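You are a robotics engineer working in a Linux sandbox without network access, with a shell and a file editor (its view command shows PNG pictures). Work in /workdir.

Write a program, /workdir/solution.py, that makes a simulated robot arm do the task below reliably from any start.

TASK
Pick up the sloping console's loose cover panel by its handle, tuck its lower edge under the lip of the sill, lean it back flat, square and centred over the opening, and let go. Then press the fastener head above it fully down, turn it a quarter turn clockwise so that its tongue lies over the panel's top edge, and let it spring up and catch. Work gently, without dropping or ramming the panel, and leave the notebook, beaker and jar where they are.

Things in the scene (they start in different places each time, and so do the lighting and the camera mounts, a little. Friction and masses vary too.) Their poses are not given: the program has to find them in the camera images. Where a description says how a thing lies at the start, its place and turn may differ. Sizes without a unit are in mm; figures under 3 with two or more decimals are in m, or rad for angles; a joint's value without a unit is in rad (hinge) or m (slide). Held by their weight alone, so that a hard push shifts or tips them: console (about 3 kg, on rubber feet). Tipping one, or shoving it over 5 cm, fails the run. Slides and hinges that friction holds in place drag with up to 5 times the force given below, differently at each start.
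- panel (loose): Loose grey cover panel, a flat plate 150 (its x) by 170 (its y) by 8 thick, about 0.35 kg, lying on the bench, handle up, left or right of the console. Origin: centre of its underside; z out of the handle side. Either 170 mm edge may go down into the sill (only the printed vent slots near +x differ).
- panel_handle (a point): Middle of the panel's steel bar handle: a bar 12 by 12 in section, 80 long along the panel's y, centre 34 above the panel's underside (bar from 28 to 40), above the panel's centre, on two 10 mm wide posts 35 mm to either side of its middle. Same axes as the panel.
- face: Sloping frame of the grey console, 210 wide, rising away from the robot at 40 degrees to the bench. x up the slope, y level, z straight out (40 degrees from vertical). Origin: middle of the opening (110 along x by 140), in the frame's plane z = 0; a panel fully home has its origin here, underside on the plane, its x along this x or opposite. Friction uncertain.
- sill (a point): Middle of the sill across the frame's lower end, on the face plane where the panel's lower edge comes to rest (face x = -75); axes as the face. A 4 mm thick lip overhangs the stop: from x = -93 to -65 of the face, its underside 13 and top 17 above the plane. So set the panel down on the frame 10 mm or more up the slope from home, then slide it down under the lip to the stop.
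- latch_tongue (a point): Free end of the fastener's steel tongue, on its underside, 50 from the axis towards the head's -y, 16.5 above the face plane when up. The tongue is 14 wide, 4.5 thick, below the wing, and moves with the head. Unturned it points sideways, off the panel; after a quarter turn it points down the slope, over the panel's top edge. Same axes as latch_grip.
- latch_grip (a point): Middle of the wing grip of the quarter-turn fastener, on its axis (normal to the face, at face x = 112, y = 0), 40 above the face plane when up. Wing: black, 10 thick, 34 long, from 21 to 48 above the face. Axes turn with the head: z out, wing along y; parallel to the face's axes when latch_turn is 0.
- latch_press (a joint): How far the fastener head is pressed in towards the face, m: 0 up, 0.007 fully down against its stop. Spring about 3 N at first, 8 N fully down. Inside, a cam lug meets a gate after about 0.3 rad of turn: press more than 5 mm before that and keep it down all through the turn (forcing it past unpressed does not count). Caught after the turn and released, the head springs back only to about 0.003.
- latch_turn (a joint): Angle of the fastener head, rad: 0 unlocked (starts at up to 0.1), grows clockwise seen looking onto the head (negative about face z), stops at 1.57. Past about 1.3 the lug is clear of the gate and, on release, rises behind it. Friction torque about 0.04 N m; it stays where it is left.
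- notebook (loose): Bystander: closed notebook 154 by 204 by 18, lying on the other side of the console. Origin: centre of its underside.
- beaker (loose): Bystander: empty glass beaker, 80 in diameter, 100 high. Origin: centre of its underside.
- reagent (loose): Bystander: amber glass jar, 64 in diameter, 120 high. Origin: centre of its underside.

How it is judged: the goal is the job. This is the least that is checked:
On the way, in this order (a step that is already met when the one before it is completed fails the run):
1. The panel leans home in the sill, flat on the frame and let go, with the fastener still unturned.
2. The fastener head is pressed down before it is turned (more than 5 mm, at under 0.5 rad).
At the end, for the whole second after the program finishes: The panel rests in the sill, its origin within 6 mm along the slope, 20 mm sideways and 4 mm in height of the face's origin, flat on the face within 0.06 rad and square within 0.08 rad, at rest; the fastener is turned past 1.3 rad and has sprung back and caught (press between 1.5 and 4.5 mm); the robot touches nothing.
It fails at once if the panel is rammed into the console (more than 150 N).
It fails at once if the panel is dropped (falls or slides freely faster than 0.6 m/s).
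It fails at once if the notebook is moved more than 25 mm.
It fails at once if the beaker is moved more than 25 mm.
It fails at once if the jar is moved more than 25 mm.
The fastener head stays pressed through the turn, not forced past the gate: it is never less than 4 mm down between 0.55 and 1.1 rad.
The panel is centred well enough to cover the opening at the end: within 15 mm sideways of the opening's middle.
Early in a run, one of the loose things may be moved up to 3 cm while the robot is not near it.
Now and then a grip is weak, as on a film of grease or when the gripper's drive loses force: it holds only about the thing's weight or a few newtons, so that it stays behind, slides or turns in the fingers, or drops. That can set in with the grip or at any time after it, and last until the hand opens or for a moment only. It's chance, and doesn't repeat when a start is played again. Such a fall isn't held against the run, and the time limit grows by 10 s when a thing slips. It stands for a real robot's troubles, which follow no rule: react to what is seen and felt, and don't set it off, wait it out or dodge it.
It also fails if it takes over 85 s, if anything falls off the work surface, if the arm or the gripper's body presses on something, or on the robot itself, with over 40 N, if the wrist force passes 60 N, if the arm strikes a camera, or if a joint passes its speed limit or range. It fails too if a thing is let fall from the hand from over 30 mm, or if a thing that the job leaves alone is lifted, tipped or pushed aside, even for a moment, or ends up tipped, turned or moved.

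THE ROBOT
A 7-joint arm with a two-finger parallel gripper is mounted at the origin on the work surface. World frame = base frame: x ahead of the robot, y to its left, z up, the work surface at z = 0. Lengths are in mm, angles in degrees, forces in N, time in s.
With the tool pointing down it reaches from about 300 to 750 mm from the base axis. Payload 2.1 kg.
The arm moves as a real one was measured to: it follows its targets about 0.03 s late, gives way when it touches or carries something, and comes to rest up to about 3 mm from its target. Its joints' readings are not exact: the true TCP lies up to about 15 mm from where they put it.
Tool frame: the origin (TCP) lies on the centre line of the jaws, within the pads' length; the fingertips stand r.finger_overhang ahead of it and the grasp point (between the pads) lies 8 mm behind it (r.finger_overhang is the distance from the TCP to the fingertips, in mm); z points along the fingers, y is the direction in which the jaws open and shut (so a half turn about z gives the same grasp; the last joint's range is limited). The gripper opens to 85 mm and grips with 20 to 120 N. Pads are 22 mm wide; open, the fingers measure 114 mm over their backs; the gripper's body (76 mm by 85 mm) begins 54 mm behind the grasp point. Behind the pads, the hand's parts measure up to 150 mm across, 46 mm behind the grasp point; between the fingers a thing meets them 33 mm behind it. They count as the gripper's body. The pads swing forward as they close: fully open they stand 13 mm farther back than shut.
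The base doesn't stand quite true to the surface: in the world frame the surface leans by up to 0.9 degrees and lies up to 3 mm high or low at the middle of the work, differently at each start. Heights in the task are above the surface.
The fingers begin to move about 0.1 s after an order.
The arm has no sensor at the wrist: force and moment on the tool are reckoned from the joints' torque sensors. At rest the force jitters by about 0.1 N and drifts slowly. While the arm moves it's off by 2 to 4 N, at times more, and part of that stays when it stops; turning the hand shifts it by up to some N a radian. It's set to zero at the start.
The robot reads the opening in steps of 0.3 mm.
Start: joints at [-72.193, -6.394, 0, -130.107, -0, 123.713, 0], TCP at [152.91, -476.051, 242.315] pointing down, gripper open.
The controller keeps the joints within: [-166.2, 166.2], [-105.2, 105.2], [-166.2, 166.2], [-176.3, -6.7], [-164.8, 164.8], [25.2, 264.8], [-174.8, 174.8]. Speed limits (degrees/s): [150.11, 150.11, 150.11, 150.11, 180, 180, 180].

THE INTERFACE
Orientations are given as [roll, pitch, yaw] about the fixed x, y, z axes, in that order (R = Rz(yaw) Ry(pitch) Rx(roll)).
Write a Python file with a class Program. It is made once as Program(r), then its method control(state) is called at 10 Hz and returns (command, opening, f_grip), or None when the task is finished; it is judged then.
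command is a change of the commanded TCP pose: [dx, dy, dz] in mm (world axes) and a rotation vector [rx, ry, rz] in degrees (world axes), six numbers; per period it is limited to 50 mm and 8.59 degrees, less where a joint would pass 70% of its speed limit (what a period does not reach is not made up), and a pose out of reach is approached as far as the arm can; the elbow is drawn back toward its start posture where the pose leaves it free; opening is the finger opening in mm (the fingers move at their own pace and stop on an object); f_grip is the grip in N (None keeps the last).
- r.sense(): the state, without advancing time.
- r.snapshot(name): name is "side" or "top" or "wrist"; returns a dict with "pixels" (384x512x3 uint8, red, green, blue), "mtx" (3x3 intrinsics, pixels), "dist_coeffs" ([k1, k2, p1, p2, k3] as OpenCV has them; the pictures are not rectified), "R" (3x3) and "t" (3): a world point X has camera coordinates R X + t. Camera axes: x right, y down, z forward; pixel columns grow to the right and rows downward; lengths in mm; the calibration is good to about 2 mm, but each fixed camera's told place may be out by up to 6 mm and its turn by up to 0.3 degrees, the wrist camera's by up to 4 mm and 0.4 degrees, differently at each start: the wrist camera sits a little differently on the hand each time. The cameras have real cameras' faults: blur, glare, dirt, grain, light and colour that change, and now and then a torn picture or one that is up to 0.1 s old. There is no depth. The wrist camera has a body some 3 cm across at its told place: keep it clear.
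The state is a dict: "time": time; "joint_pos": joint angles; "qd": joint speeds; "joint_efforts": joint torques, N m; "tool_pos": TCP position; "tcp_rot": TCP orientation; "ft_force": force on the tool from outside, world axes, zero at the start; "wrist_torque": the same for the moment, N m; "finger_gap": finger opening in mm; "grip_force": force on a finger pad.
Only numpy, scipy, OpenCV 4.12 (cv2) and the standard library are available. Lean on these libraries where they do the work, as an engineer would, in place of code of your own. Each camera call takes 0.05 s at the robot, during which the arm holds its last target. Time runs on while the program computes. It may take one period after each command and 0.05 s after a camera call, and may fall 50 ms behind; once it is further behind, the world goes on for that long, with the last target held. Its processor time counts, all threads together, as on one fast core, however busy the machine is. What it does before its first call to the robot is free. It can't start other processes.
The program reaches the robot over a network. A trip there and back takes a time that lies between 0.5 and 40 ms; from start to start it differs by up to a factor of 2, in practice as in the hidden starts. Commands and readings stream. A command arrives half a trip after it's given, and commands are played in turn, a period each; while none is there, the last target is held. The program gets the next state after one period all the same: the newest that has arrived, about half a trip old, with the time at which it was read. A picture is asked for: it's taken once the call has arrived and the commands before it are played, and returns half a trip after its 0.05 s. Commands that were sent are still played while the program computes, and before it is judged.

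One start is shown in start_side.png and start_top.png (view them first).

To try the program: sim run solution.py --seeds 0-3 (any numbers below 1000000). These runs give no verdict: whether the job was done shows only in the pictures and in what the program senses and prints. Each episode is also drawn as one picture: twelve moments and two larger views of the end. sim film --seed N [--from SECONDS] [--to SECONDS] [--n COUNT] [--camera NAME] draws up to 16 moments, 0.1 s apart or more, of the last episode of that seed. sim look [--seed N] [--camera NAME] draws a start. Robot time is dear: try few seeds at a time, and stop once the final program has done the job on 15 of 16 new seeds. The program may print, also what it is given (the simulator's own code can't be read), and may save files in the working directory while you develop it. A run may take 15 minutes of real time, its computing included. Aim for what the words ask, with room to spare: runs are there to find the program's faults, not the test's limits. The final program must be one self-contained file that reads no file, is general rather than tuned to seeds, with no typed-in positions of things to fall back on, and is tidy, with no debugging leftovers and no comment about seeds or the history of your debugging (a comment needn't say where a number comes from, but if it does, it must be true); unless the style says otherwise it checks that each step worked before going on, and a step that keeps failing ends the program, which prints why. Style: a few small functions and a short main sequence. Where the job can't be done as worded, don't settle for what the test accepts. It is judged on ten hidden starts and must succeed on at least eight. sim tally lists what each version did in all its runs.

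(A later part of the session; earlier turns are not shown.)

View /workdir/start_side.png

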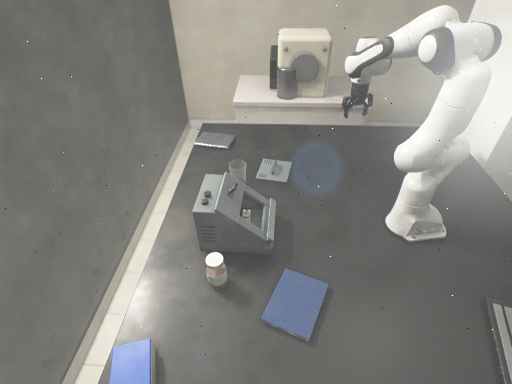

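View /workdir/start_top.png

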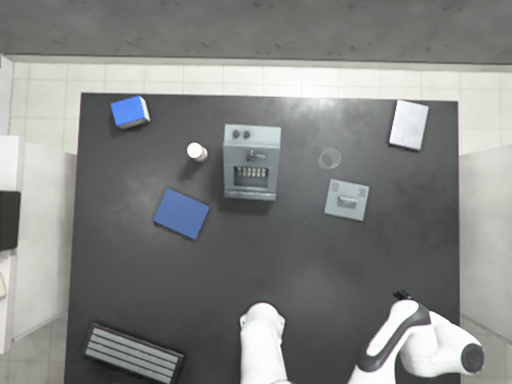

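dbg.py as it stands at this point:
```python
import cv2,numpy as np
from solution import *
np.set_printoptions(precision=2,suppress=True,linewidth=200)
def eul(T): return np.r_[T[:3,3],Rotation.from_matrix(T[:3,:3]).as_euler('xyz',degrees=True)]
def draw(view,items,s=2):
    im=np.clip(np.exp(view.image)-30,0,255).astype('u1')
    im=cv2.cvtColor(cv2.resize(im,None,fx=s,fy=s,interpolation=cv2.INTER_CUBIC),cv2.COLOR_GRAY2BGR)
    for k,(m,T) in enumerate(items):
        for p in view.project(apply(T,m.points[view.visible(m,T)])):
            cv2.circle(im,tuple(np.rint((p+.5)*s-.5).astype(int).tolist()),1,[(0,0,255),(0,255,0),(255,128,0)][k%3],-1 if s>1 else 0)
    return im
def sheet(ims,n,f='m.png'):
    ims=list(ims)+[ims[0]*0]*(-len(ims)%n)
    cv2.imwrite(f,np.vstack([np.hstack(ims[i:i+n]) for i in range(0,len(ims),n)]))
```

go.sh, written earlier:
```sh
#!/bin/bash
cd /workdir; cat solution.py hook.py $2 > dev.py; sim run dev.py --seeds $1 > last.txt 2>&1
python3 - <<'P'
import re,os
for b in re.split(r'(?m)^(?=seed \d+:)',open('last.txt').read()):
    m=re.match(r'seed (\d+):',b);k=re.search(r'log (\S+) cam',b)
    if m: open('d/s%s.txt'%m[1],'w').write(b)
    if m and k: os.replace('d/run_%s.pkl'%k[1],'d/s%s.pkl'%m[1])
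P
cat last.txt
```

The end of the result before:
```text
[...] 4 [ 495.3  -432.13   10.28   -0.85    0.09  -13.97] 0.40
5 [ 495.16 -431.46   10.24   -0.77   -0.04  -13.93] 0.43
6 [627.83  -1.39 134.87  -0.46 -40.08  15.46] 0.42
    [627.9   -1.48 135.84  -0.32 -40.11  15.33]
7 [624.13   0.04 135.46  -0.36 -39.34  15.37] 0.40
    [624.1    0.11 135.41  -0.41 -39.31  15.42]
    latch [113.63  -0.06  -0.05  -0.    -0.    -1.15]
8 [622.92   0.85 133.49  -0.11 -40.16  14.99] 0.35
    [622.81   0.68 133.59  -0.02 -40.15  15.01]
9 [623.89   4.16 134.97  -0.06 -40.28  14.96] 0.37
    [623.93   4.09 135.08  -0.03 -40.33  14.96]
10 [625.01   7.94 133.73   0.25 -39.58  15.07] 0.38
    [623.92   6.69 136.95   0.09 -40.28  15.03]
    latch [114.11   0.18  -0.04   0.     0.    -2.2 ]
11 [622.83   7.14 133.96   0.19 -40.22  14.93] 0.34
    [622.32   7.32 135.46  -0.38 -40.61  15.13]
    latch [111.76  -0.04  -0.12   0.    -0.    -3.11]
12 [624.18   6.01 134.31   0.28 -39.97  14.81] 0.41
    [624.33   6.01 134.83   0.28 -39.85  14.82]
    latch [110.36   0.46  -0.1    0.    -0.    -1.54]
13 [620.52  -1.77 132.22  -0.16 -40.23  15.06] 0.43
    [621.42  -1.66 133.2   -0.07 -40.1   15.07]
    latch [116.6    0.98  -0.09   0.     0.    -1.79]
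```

```bash
cd /workdir; ./go.sh 1-2
```

```text
seed 1: ran (22.15 s, 0.16 s of it while the program computed)
  peaks (forces smoothed over 0.04 s; joint_speed as a share of its limit): {'wrist_N': 5.91, 'joint_speed': 0.78}
  printed:
    0.0 survey_console q [ -72   -6    0 -130    0  124    0]
       4.2 CONSOLE k 2 0.58 [613.7  -3.1 130.3   0.  -39.9  15.5] 
    4.2 fit_panel q [  -2   -6    7 -145   74  173    9]
    6.1 survey_panel q [ -17  -17   10 -135    4  119   65]
       8.3 PANEL k 3 0.93 [ 491.7 -436.8   10.9   -0.4   -0.3  -13.9] 
       10.1 PANEL k 4 0.88 [ 487.9 -433.9   10.5   -1.1   -0.   -14. ] 
    10.1 grasp_panel q [ -32   30  -11 -102    7  131   58]
    12.4 lift_from_bench q [ -37   36   -5 -104    3  139   61]
       13.4 PANEL k 5 0.92 [ 492.7 -431.9   32.2   -1.     0.2  -13.9] in hand [  -1.1   -0.7   26.8 -179.9   -0.1  -90.1]
    13.4 carry_to_face q [ -38   33   -3 -104    1  137   62]
       16.8 PANEL k 6 0.81 [574.6 -14.  190.    0.2 -39.5  15.3] in hand [  -1.1   -0.1   26.8 -179.9    0.2  -90. ]
    16.8 seat_panel q [  10   -5   -8 -144   77  172    4]
       18.0 PANEL k 7 0.88 [604.8  -5.8 174.8  -0.1 -46.1  15.4] in hand [ -0.4   0.   27.  179.9   0.3 -89.9]
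       18.0 FRAME k 7 0.72 [612.5  -1.  131.1  -0.2 -39.9  15.1] 
    Giving up: the panel's edge did not meet the frame.
    log 339_5947 cam [-2.2 -3.5  0. ]
seed 2: ran (29.97 s, 0.22 s of it while the program computed)
  peaks (forces smoothed over 0.04 s; joint_speed as a share of its limit): {'wrist_N': 6.85, 'joint_speed': 0.71}
  printed:
    0.0 survey_console q [ -72   -6    0 -130    0  124    0]
       4.2 CONSOLE k 2 0.64 [566.6 -27.2 129.7  -1.4 -40.1 -12.7] 
    4.2 fit_panel q [ -40  -16   34 -161  -18  187  -61]
    5.8 survey_panel q [  -1  -26    3 -144    1  117  -77]
       8.2 PANEL k 3 0.92 [ 471.5 -316.4    2.6    0.2   -0.6  -32.4] 
       10.1 PANEL k 4 0.88 [ 468.8 -313.3    2.     0.4   -0.7  -32.4] 
    10.1 grasp_panel q [ -37   17    3 -123   -1  140  -90]
    12.3 lift_from_bench q [ -36   25    2 -125   -1  150  -91]
       13.3 PANEL k 5 0.95 [ 469.1 -316.9   23.6    0.1   -0.5  -32.5] in hand [  0.7   0.6  26.2 179.8  -0.2  90.1]
    13.3 carry_to_face q [ -36   22    1 -125    0  148  -92]
       16.9 PANEL k 6 0.78 [528.  -16.7 188.3  -2.7 -39.8 -11.9] in hand [  1.   -0.1  26.8 179.   -0.1  89.6]
    16.9 seat_panel q [ -47  -18   48 -162  -11  189  -63]
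       18.1 PANEL k 7 0.81 [557.3 -24.6 174.9  -0.7 -46.1 -12.6] in hand [  1.2   0.1  26.4 179.9  -0.   89.7]
       18.1 FRAME k 7 0.72 [572.9 -32.4 124.5  -1.1 -40.1 -12.5] 
    26.4 fit_panel q [-110  -22  103 -154  -29  203  -43]
    26.7 inspect_face q [-110  -22  103 -154  -29  203  -43]
    home? [-2.8  0.2 -5.3] 2.6599673020396177 -0.24876539060787195
    Giving up: not home.
       28.4 FRAME k 8 0.79 [573.  -31.6 136.   -0.5 -40.1 -12.7] 
       28.4 PANEL k 8 0.90 [574.2 -31.7 130.2   1.4 -42.2 -13. ] 
    log -31_6007 cam [-3.3  1.1  0. ]
seed 1 drawn, picture: /workdir/pics/film_24_1.png
seed 2 drawn, picture: /workdir/pics/film_24_2.png
2 run
```

```bash
cd /workdir; cat > tr.py <<'E'
from dbg import *
import pickle,sys
L=pickle.load(open(f'd/s{sys.argv[1]}.pkl','rb'));t0,t1=map(float,sys.argv[2:4]);ev=int(sys.argv[4]) if len(sys.argv)>4 else 1
F=[l for l in L['loc'] if l.get('best') and l['model'] in('FRAME','CONSOLE') and l['t']<t0+.5][-1]['T'];R=F[:3,:3].T
np.set_printoptions(precision=1,suppress=True,linewidth=200,floatmode='fixed')
f=lambda v,p=1:' '.join('%6.*f'%(p,x) for x in v)
for st,g,n in L['ticks'][::ev]:
    if t0<=st['time']<=t1:
        T=pose(*st['tool_pos'],*st['tcp_rot']);a=inv(F)@T;b=inv(F)@g
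        print('%.1f'%st['time'],'%-8s'%(n[-2][:8] if len(n)>1 else ''),'goal',f(b[:3,3]),'tcp',f(a[:3,3]),'lean %5.1f yaw %6.1f'%(np.degrees(np.arcsin(a[0,2])),heading(a[:3,0])),'F',f(R@st['ft_force']),'M',f(R@st['wrist_torque'],2),'g %.1f %3.0f'%(st['finger_gap'],st['grip_force']),'q1 %.0f'%st['joint_pos'][0])
E
cat > ov.py <<'E'
from dbg import *
import pickle,sys,solution
ims=[]
for a in sys.argv[1:]:
    s,ks=a.split(':');L=pickle.load(open(f'd/s{s}.pkl','rb'))
    for k in map(int,ks.split(',')):
        v=View(L['shots'][k]);it=[l for l in L['loc'] if l.get('best') and l['k']==k]
        if it: v.camera=it[0]['cam'];v.in_the_way=it[0]['way']
        im=draw(v,[(getattr(solution,l['model']),l['T']) for l in it])[:640,100:950].copy();cv2.putText(im,f'{s}:{k}',(5,25),0,.8,(0,255,255),2);ims.append(im)
sheet(ims,2)
E
python3 tr.py 1 18 23; python3 tr.py 2 18.1 27; python3 ov.py 1:2,7 2:2,7,8,6
```

View /workdir/m.png

```text
18.0 follow   goal   18.4   -3.3   65.2 tcp   18.6   -3.5   65.9 lean   5.9 yaw  -89.6 F   -4.2    1.6   -0.3 M  -0.15   1.84  -0.16 g 10.6  72 q1 9
18.3 follow   goal   18.0   -3.0   63.4 tcp   18.5   -3.6   65.9 lean   5.9 yaw  -89.7 F   -3.9   -0.7    0.1 M  -0.24   1.82  -0.11 g 10.6  72 q1 9
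18.4 follow   goal   17.3   -2.5   60.4 tcp   18.3   -3.0   65.5 lean   6.2 yaw  -89.7 F   -4.6    0.5    0.1 M  -0.17   1.85  -0.21 g 10.6  72 q1 9
18.5 follow   goal   16.4   -1.7   56.6 tcp   17.8   -2.0   63.4 lean   7.1 yaw  -89.7 F   -3.6    0.9    0.0 M  -0.15   1.83  -0.12 g 10.6  72 q1 9
18.6 follow   goal   15.7   -1.1   53.3 tcp   16.7   -1.2   59.6 lean   8.2 yaw  -89.8 F   -3.9    0.3   -0.5 M  -0.14   1.89  -0.12 g 10.6  72 q1 8
18.7 follow   goal   15.2   -0.7   51.1 tcp   15.5   -0.8   55.3 lean   9.6 yaw  -89.9 F   -4.6   -1.2   -1.4 M  -0.15   1.95  -0.13 g 10.6  72 q1 8
18.8 follow   goal   14.9   -0.5   50.1 tcp   14.7   -1.0   52.1 lean  10.7 yaw  -89.9 F   -3.6    0.3   -0.4 M  -0.19   1.99  -0.06 g 10.6  72 q1 8
18.9 follow   goal   14.9   -0.5   50.0 tcp   14.7   -0.9   50.5 lean  11.4 yaw  -89.9 F   -3.8   -0.4    0.6 M  -0.29   2.02  -0.10 g 10.6  72 q1 8
19.0 wait     goal   14.9   -0.5   50.0 tcp   14.9   -0.6   50.2 lean  11.6 yaw  -89.9 F   -4.2   -0.9   -0.0 M  -0.20   1.99  -0.12 g 10.6  72 q1 8
19.1 wait     goal   14.9   -0.5   50.0 tcp   14.9   -0.6   50.2 lean  11.6 yaw  -89.9 F   -4.3   -1.4   -0.1 M  -0.24   2.01  -0.12 g 10.6  72 q1 8
19.2 feel     goal   14.9   -0.6   49.0 tcp   14.9   -0.6   50.2 lean  11.6 yaw  -89.9 F   -4.0   -1.5   -0.0 M  -0.26   2.00  -0.10 g 10.6  72 q1 8
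19.3 feel     goal   14.9   -0.6   47.8 tcp   14.9   -0.6   50.1 lean  11.6 yaw  -89.9 F   -4.0   -1.5   -0.1 M  -0.22   1.99  -0.10 g 10.6  72 q1 8
19.4 feel     goal   14.9   -0.6   46.6 tcp   14.8   -0.5   49.4 lean  11.6 yaw  -89.9 F   -4.2   -1.2   -0.4 M  -0.20   2.00  -0.12 g 10.6  72 q1 8
19.5 feel     goal   14.9   -0.6   45.4 tcp   14.6   -0.4   47.8 lean  11.6 yaw  -89.9 F   -5.1   -1.2   -0.8 M  -0.17   2.03  -0.19 g 10.6  72 q1 8
19.6 feel     goal   14.9   -0.6   44.2 tcp   14.5   -0.5   46.3 lean  11.5 yaw  -89.9 F   -4.6    0.5   -0.0 M  -0.20   2.03  -0.18 g 10.6  72 q1 8
19.7 feel     goal   14.9   -0.6   43.0 tcp   14.7   -0.5   45.3 lean  11.6 yaw  -89.9 F   -5.7    0.9    0.1 M  -0.20   2.05  -0.28 g 10.6  72 q1 8
19.8 feel     goal   14.9   -0.6   41.8 tcp   14.7   -0.5   44.2 lean  11.6 yaw  -89.9 F   -5.6   -0.4    0.2 M  -0.23   2.05  -0.25 g 10.6  72 q1 8
19.9 feel     goal   14.9   -0.6   40.6 tcp   14.7   -0.7   43.0 lean  11.6 yaw  -89.9 F   -5.0    0.1   -0.3 M  -0.18   2.04  -0.21 g 10.6  72 q1 8
20.0 feel     goal   14.9   -0.6   39.4 tcp   14.6   -0.9   41.7 lean  11.6 yaw  -89.9 F   -4.6    0.3   -0.0 M  -0.20   2.02  -0.18 g 10.6  72 q1 8
20.1 feel     goal   14.9   -0.6   38.2 tcp   14.6   -0.9   40.5 lean  11.6 yaw  -89.9 F   -4.6    1.1   -0.7 M  -0.11   2.01  -0.20 g 10.6  72 q1 8
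20.2 feel     goal   14.9   -0.6   37.0 tcp   14.7   -0.7   39.4 lean  11.6 yaw  -89.9 F   -5.3    0.2    0.3 M  -0.21   2.05  -0.24 g 10.6  72 q1 8
20.3 feel     goal   14.9   -0.6   35.8 tcp   14.7   -0.7   38.2 lean  11.6 yaw  -89.9 F   -5.4    0.7   -1.4 M  -0.08   2.01  -0.26 g 10.6  72 q1 8
20.4 feel     goal   14.9   -0.6   34.6 tcp   14.7   -0.8   37.0 lean  11.6 yaw  -89.9 F   -4.9    1.1   -1.7 M  -0.03   1.98  -0.23 g 10.6  72 q1 8
20.5 feel     goal   14.9   -0.6   33.4 tcp   14.7   -0.9   35.9 lean  11.6 yaw  -89.9 F   -3.3    0.0    0.6 M  -0.22   1.90  -0.11 g 10.6  71 q1 9
20.6 feel     goal   14.9   -0.6   32.2 tcp   15.1   -0.9   35.2 lean  11.6 yaw  -89.9 F   -3.3   -1.0    2.8 M  -0.21   1.87  -0.07 g 10.6  71 q1 9
20.7 feel     goal   14.9   -0.6   31.0 tcp   15.5   -0.9   34.6 lean  11.6 yaw  -89.9 F   -3.2   -0.4    5.6 M  -0.28   1.83  -0.10 g 10.6  71 q1 9
20.8          goal   14.9   -0.6   31.0 tcp   15.9   -1.0   33.8 lean  11.7 yaw  -89.9 F   -3.5   -0.4    5.5 M  -0.19   1.75  -0.17 g 10.6  72 q1 9
18.4 follow   goal   16.6    1.6   73.2 tcp   16.6    2.2   75.6 lean   6.0 yaw   89.6 F   -5.2    1.3   -0.9 M  -0.07   1.69   0.13 g 10.4  80 q1 -84
18.5 follow   goal   16.3    1.2   70.1 tcp   16.6    2.5   74.7 lean   6.3 yaw   89.6 F   -5.5    1.1   -0.5 M  -0.01   1.64   0.09 g 10.4  80 q1 -85
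18.6 follow   goal   16.0    0.7   65.8 tcp   16.9    1.7   72.5 lean   6.9 yaw   89.6 F   -5.9    1.5   -1.4 M  -0.06   1.70   0.13 g 10.4  80 q1 -88
18.7 follow   goal   15.7    0.1   60.9 tcp   16.9    0.7   69.1 lean   7.8 yaw   89.6 F   -3.5    0.0   -2.1 M  -0.01   1.89   0.03 g 10.4  80 q1 -92
18.8 follow   goal   15.3   -0.4   56.3 tcp   16.7    0.2   64.6 lean   8.9 yaw   89.7 F   -6.9    1.8   -2.3 M  -0.06   1.77   0.13 g 10.4  80 q1 -97
18.9 follow   goal   15.1   -0.8   52.8 tcp   16.1   -0.8   59.4 lean  10.0 yaw   89.8 F   -5.2    1.5   -1.3 M  -0.10   1.82   0.12 g 10.4  80 q1 -101
19.0 follow   goal   14.9   -1.1   50.5 tcp   15.3   -1.5   54.7 lean  10.9 yaw   89.8 F   -6.3    1.9   -1.0 M  -0.13   1.79   0.14 g 10.4  80 q1 -105
19.1 follow   goal   14.8   -1.2   49.5 tcp   14.8   -1.3   51.5 lean  11.6 yaw   89.8 F   -6.2    0.4   -2.2 M  -0.01   1.91   0.04 g 10.4  80 q1 -106
19.2 follow   goal   14.8   -1.2   49.4 tcp   14.8   -1.2   49.7 lean  11.9 yaw   89.8 F   -6.2    1.9   -1.3 M  -0.08   1.83   0.13 g 10.4  80 q1 -107
19.3 wait     goal   14.8   -1.2   49.4 tcp   14.6   -0.9   48.9 lean  12.0 yaw   89.8 F   -5.4    1.5   -1.6 M  -0.07   1.90   0.13 g 10.4  80 q1 -107
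19.4 wait     goal   14.8   -1.2   49.4 tcp   14.4   -0.7   48.5 lean  12.0 yaw   89.8 F   -5.1    1.5   -2.5 M  -0.01   1.98   0.10 g 10.4  80 q1 -107
19.5 wait     goal   14.8   -1.2   49.4 tcp   14.9   -1.5   48.5 lean  12.0 yaw   89.8 F   -5.0    1.8   -3.7 M  -0.10   2.04   0.14 g 10.4  80 q1 -107
19.6 feel     goal   14.9   -1.4   47.3 tcp   14.9   -1.4   48.5 lean  12.0 yaw   89.8 F   -6.2    1.7   -3.0 M  -0.08   1.94   0.12 g 10.4  80 q1 -107
19.7 feel     goal   14.9   -1.4   46.1 tcp   14.6   -0.9   48.2 lean  12.0 yaw   89.8 F   -6.0    1.3   -2.4 M  -0.06   1.93   0.10 g 10.4  80 q1 -107
19.8 feel     goal   14.9   -1.4   44.9 tcp   14.5   -0.5   47.3 lean  12.0 yaw   89.8 F   -4.9    0.6   -3.1 M   0.03   2.04   0.07 g 10.4  80 q1 -107
19.9 feel     goal   14.9   -1.4   43.7 tcp   14.7   -0.7   46.2 lean  12.0 yaw   89.8 F   -6.7    0.8   -2.8 M   0.00   1.91   0.05 g 10.4  80 q1 -107
20.0 feel     goal   14.9   -1.4   42.5 tcp   15.0   -1.1   45.3 lean  12.1 yaw   89.8 F   -5.8    2.2   -2.2 M  -0.05   2.00   0.17 g 10.4  80 q1 -107
20.1 feel     goal   14.9   -1.4   41.3 tcp   15.2   -1.2   44.5 lean  12.1 yaw   89.8 F   -6.9    0.2   -0.4 M   0.01   1.87   0.05 g 10.4  80 q1 -107
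20.2 feel     goal   14.9   -1.4   40.1 tcp   15.4   -1.4   43.7 lean  12.2 yaw   89.8 F   -7.0   -0.6    2.3 M  -0.00   1.76   0.01 g 10.4  81 q1 -108
20.3 wait     goal   14.9   -1.4   40.1 tcp   15.6   -1.6   42.8 lean  12.2 yaw   89.8 F   -6.3   -0.4    3.5 M  -0.05   1.79   0.06 g 10.4  81 q1 -108
20.4 wait     goal   14.9   -1.4   40.1 tcp   15.8   -1.6   42.2 lean  12.3 yaw   89.8 F   -6.4   -1.5    4.9 M  -0.05   1.73   0.01 g 10.4  81 q1 -108
20.5 ease     goal   14.9   -1.4   40.7 tcp   15.6   -1.3   42.1 lean  12.3 yaw   89.8 F   -5.2   -1.2    5.7 M  -0.04   1.74   0.03 g 10.4  81 q1 -108
20.6 ease     goal   14.9   -1.4   41.2 tcp   15.6   -1.3   42.1 lean  12.3 yaw   89.8 F   -5.4   -0.7    4.5 M   0.10   1.82   0.06 g 10.4  81 q1 -108
20.7 ease     goal   14.9   -1.4   41.6 tcp   15.6   -1.2   42.3 lean  12.2 yaw   89.8 F   -6.0   -0.8    3.4 M   0.00   2.04   0.06 g 10.4  81 q1 -108
20.8 ease     goal   14.9   -1.4   42.0 tcp   15.6   -1.0   42.4 lean  12.2 yaw   89.8 F   -6.3   -0.7    3.1 M   0.07   2.04   0.06 g 10.4  81 q1 -108
20.9 ease     goal   14.9   -1.4   42.3 tcp   15.7   -0.7   42.7 lean  12.2 yaw   89.8 F   -6.6   -1.2    1.8 M   0.12   2.10   0.04 g 10.4  80 q1 -108
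21.0 ease     goal   14.9   -1.4   42.7 tcp   15.5   -0.7   43.0 lean  12.2 yaw   89.8 F   -6.5   -0.2    1.5 M   0.07   2.09   0.10 g 10.4  80 q1 -107
21.1 ease     goal   14.9   -1.4   42.9 tcp   15.5   -0.6   43.3 lean  12.2 yaw   89.8 F   -6.7    1.3    0.6 M   0.01   2.12   0.19 g 10.4  80 q1 -107
21.2 ease     goal   14.9   -1.4   43.2 tcp   15.4   -0.6   43.5 lean  12.2 yaw   89.9 F   -6.6    0.8    0.3 M   0.04   2.15   0.14 g 10.4  80 q1 -107
21.3 ease     goal   14.9   -1.4   43.5 tcp   15.4   -0.5   43.7 lean  12.2 yaw   89.9 F   -6.8    0.9    0.3 M   0.03   2.13   0.15 g 10.4  80 q1 -107
21.4 feel     goal   13.4   -1.4   43.5 tcp   15.3   -0.5   43.9 lean  12.2 yaw   89.9 F   -6.5    1.0   -0.5 M   0.05   2.17   0.17 g 10.4  80 q1 -107
21.5 feel     goal   11.9   -1.4   43.5 tcp   15.0   -0.6   43.9 lean  12.2 yaw   89.8 F   -5.2    0.6    0.1 M   0.04   1.90   0.09 g 10.4  80 q1 -107
21.6 feel     goal   10.4   -1.4   43.5 tcp   14.3   -0.7   43.9 lean  12.2 yaw   89.8 F   -3.9    0.4    0.2 M   0.16   1.82   0.03 g 10.4  80 q1 -107
21.7 feel     goal    8.9   -1.4   43.5 tcp   12.9   -0.6   44.1 lean  12.2 yaw   89.8 F   -3.1    0.5    0.2 M   0.22   1.87   0.01 g 10.4  80 q1 -107
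21.8 feel     goal    7.4   -1.4   43.5 tcp   11.1   -0.6   44.2 lean  12.1 yaw   89.8 F   -3.5    0.3    0.1 M   0.09   1.66  -0.04 g 10.4  80 q1 -107
21.9 feel     goal    5.9   -1.4   43.5 tcp   10.6   -0.8   44.4 lean  12.2 yaw   89.8 F   -3.2   -0.6   -1.4 M   0.31   1.92  -0.03 g 10.4  80 q1 -107
22.0 feel     goal    4.4   -1.4   43.5 tcp    8.3   -0.7   44.1 lean  12.1 yaw   89.8 F   -2.6   -0.7   -0.9 M   0.26   2.03  -0.04 g 10.4  80 q1 -107
22.1 feel     goal    2.9   -1.4   43.5 tcp    6.2   -0.6   44.2 lean  12.1 yaw   89.9 F   -3.7   -0.2   -2.3 M   0.24   2.07  -0.01 g 10.4  80 q1 -107
22.2 feel     goal    1.4   -1.4   43.5 tcp    4.9   -0.6   44.1 lean  12.1 yaw   89.9 F   -3.7    1.0    0.7 M   0.15   1.85   0.07 g 10.4  80 q1 -107
22.3 feel     goal   -0.1   -1.4   43.5 tcp    3.6   -0.6   44.1 lean  12.1 yaw   89.9 F   -2.9    1.2    0.0 M   0.14   1.92   0.07 g 10.4  80 q1 -107
22.4 feel     goal   -1.6   -1.4   43.5 tcp    2.0   -0.6   44.1 lean  12.1 yaw   89.9 F   -3.6    0.5   -0.4 M   0.20   1.92   0.02 g 10.4  80 q1 -106
22.5 feel     goal   -3.1   -1.4   43.5 tcp    0.4   -0.6   44.1 lean  12.1 yaw   89.9 F   -4.0   -1.7   -0.4 M   0.31   1.90  -0.13 g 10.4  80 q1 -106
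22.6 feel     goal   -4.6   -1.4   43.5 tcp   -1.0   -0.6   44.1 lean  12.1 yaw   89.9 F   -4.1   -1.1   -0.8 M   0.28   1.92  -0.10 g 10.4  80 q1 -106
22.7 feel     goal   -6.1   -1.4   43.5 tcp   -2.5   -0.6   44.1 lean  12.1 yaw   89.9 F   -4.3   -0.1   -0.1 M   0.20   1.85  -0.01 g 10.4  80 q1 -106
22.8 feel     goal   -7.6   -1.4   43.5 tcp   -4.0   -0.6   44.1 lean  12.1 yaw   89.9 F   -3.1   -0.7    0.3 M   0.23   1.90  -0.02 g 10.4  80 q1 -106
22.9 feel     goal   -9.1   -1.4   43.5 tcp   -5.5   -0.6   44.1 lean  12.1 yaw   89.9 F   -3.7    1.2   -0.2 M   0.15   1.91   0.07 g 10.4  80 q1 -106
23.0 feel     goal  -10.6   -1.4   43.5 tcp   -7.0   -0.6   44.1 lean  12.1 yaw   89.9 F   -2.6    1.3    0.4 M   0.18   1.65   0.14 g 10.4  80 q1 -106
23.1 feel     goal  -12.1   -1.4   43.5 tcp   -7.2   -0.5   44.3 lean  12.2 yaw   89.9 F   -1.6    0.8    1.4 M   0.12   1.38   0.11 g 10.4  80 q1 -106
23.2 feel     goal  -13.6   -1.4   43.5 tcp   -7.4   -0.5   44.5 lean  12.4 yaw   89.9 F   -0.1    0.0    1.9 M   0.17   1.02   0.07 g 10.4  80 q1 -106
23.3 feel     goal  -15.1   -1.4   43.5 tcp   -7.7   -0.5   44.8 lean  12.5 yaw   89.9 F    0.5    0.8    2.2 M   0.10   0.60   0.12 g 10.4  80 q1 -106
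23.4 feel     goal  -16.6   -1.4   43.5 tcp   -7.9   -0.5   45.0 lean  12.6 yaw   89.9 F    1.2    1.3    2.2 M   0.05   0.22   0.15 g 10.4  80 q1 -106
23.5 feel     goal  -18.1   -1.4   43.5 tcp   -8.2   -0.5   45.3 lean  12.8 yaw   89.9 F    2.9   -0.4    2.7 M   0.10  -0.14   0.05 g 10.4  80 q1 -106
23.6 wait     goal  -18.1   -1.4   43.5 tcp   -8.5   -0.5   45.5 lean  12.9 yaw   89.9 F    4.5    0.1    3.0 M   0.07  -0.51   0.09 g 10.4  80 q1 -106
23.7 wait     goal  -18.1   -1.4   43.5 tcp   -8.6   -0.5   45.7 lean  13.0 yaw   89.9 F    4.0    0.2    2.6 M   0.03  -0.59   0.09 g 10.4  80 q1 -106
23.8 ease     goal  -17.6   -1.4   43.5 tcp   -8.6   -0.5   45.7 lean  13.1 yaw   89.9 F    4.4    0.0    2.9 M   0.04  -0.68   0.09 g 10.4  80 q1 -106
23.9 ease     goal  -17.1   -1.4   43.5 tcp   -8.6   -0.5   45.7 lean  13.1 yaw   89.9 F    4.7   -0.1    3.0 M   0.02  -0.68   0.10 g 10.4  80 q1 -106
24.0 ease     goal  -16.5   -1.4   43.5 tcp   -8.6   -0.5   45.7 lean  13.1 yaw   89.9 F    4.4    0.1    3.1 M   0.00  -0.58   0.12 g 10.4  80 q1 -106
24.1 ease     goal  -16.0   -1.4   43.5 tcp   -8.6   -0.5   45.7 lean  13.1 yaw   89.8 F    3.9    0.2    3.1 M   0.02  -0.39   0.13 g 10.4  80 q1 -106
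24.2 ease     goal  -15.6   -1.4   43.5 tcp   -8.5   -0.5   45.7 lean  13.1 yaw   89.8 F    3.4    0.4    2.6 M   0.03  -0.18   0.12 g 10.4  80 q1 -106
24.3 ease     goal  -15.1   -1.4   43.5 tcp   -8.5   -0.5   45.7 lean  13.1 yaw   89.8 F    3.1    0.5    2.4 M   0.05  -0.04   0.12 g 10.4  80 q1 -106
24.4 ease     goal  -14.7   -1.4   43.5 tcp   -8.4   -0.5   45.6 lean  13.0 yaw   89.8 F    2.7   -0.2    2.3 M   0.10   0.08   0.08 g 10.4  80 q1 -106
24.5 ease     goal  -14.2   -1.4   43.5 tcp   -8.3   -0.5   45.5 lean  13.0 yaw   89.8 F    2.2   -0.0    2.0 M   0.12   0.20   0.08 g 10.4  80 q1 -106
24.6 ease     goal  -13.8   -1.4   43.5 tcp   -8.2   -0.5   45.4 lean  13.0 yaw   89.8 F    2.2   -0.2    2.1 M   0.14   0.32   0.07 g 10.4  80 q1 -106
24.7 ease     goal  -13.4   -1.4   43.5 tcp   -8.1   -0.6   45.3 lean  12.9 yaw   89.8 F    2.0   -0.5    2.1 M   0.18   0.43   0.04 g 10.4  80 q1 -106
24.8 ease     goal  -13.1   -1.4   43.5 tcp   -8.1   -0.6   45.2 lean  12.9 yaw   89.8 F    0.9   -0.4    2.3 M   0.18   0.48   0.04 g 10.4  80 q1 -106
24.9 ease     goal  -12.7   -1.4   43.5 tcp   -8.0   -0.6   45.1 lean  12.9 yaw   89.9 F    1.2   -0.8    2.4 M   0.23   0.61   0.02 g 10.4  80 q1 -106
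25.0 seat_pan goal  -12.0   -1.4   42.3 tcp   -7.9   -0.6   45.1 lean  12.8 yaw   89.9 F    1.1   -0.9    2.0 M   0.24   0.74  -0.00 g 10.4  80 q1 -106
25.1 seat_pan goal  -11.3   -1.4   41.1 tcp   -7.8   -0.7   44.6 lean  12.6 yaw   89.9 F   -0.3    0.1    2.2 M   0.17   0.33   0.04 g 10.4  81 q1 -106
25.2 seat_pan goal  -10.6   -1.4   39.9 tcp   -7.0   -0.7   43.1 lean  11.5 yaw   89.7 F   -1.1    0.3    0.5 M   0.06   0.58   0.15 g 10.4  80 q1 -106
25.3 seat_pan goal  -10.0   -1.4   38.6 tcp   -6.3   -0.7   41.9 lean  10.2 yaw   89.7 F   -2.1    0.4   -0.4 M   0.01   0.66   0.16 g 10.4  80 q1 -106
25.4 seat_pan goal   -9.3   -1.4   37.4 tcp   -5.8   -0.6   40.8 lean   9.3 yaw   89.7 F   -1.9   -1.0    1.4 M   0.03   0.49   0.07 g 10.4  80 q1 -106
25.5 seat_pan goal   -8.7   -1.4   36.2 tcp   -5.3   -0.6   39.6 lean   8.3 yaw   89.7 F   -2.4   -0.5    3.2 M  -0.03   0.34   0.11 g 10.4  80 q1 -106
25.6 seat_pan goal   -8.1   -1.4   34.9 tcp   -4.7   -0.6   38.3 lean   7.3 yaw   89.7 F   -0.1   -0.3    2.4 M  -0.00   0.54   0.17 g 10.4  80 q1 -106
25.7 seat_pan goal   -7.6   -1.4   33.6 tcp   -4.2   -0.7   37.0 lean   6.3 yaw   89.7 F   -0.9   -0.8    1.0 M   0.05   0.61   0.14 g 10.4  80 q1 -107
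25.8 seat_pan goal   -7.0   -1.4   32.4 tcp   -3.7   -0.7   35.7 lean   5.2 yaw   89.7 F   -0.8   -0.2    1.4 M   0.01   0.59   0.16 g 10.4  80 q1 -107
25.9 seat_pan goal   -6.5   -1.4   31.1 tcp   -3.2   -0.7   34.5 lean   4.2 yaw   89.7 F   -1.8   -0.3    0.6 M   0.11   0.58   0.15 g 10.4  80 q1 -107
26.0 seat_pan goal   -6.0   -1.4   29.8 tcp   -2.8   -0.7   33.4 lean   3.2 yaw   89.7 F   -0.8    0.2    1.3 M   0.21   0.63   0.14 g 10.4  80 q1 -108
26.1 seat_pan goal   -5.6   -1.4   28.5 tcp   -2.4   -0.7   32.2 lean   2.2 yaw   89.7 F   -1.9    1.2   -0.3 M   0.16   0.69   0.21 g 10.4  80 q1 -108
26.2 wait     goal   -5.6   -1.4   28.5 tcp   -2.0   -0.8   30.9 lean   1.2 yaw   89.7 F   -1.5   -1.4    1.6 M   0.26   0.62   0.04 g 10.4  80 q1 -109
26.3 wait     goal   -5.6   -1.4   28.5 tcp   -1.7   -0.8   30.1 lean   0.5 yaw   89.7 F   -4.2    0.0    0.3 M   0.33   0.94   0.08 g 10.4  80 q1 -109
26.4 wait     goal   -5.6   -1.4   28.5 tcp   -1.8   -0.7   30.2 lean   0.4 yaw   89.7 F   -4.3   -1.1    1.4 M   0.02   0.68   0.05 g 10.4  80 q1 -110
26.5 wait     goal   -5.6   -1.4   28.5 tcp   -1.8   -0.7   30.2 lean   0.5 yaw   89.7 F   -4.6   -1.2    1.2 M   0.06   0.77   0.03 g 10.4  80 q1 -110
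26.6 wait     goal   -5.6   -1.4   28.5 tcp   -1.8   -0.5   30.2 lean   0.5 yaw   89.7 F   -4.7   -2.1    1.0 M   0.07   0.67  -0.17 g 21.3   0 q1 -110
26.7 follow   goal   -5.6   -1.4   30.5 tcp   -1.6   -0.4   30.1 lean   0.5 yaw   89.7 F   -4.8   -2.6    1.5 M   0.09   0.63  -0.20 g 36.1   0 q1 -110
26.8 follow   goal   -5.6   -1.4   36.2 tcp   -1.5   -0.7   30.2 lean   0.5 yaw   89.7 F   -4.2   -3.2    0.9 M   0.12   0.67  -0.23 g 40.0   0 q1 -109
26.9 follow   goal   -5.6   -1.4   45.5 tcp   -0.6   -1.1   33.0 lean   0.7 yaw   89.8 F   -2.9   -1.2    0.2 M  -0.00   0.75  -0.05 g 50.7   0 q1 -108
27.0 follow   goal   -5.6   -1.4   58.5 tcp    0.0   -0.5   40.7 lean   0.9 yaw   89.8 F   -3.6    0.7   -2.1 M  -0.04   0.91   0.07 g 65.2   0 q1 -104
```

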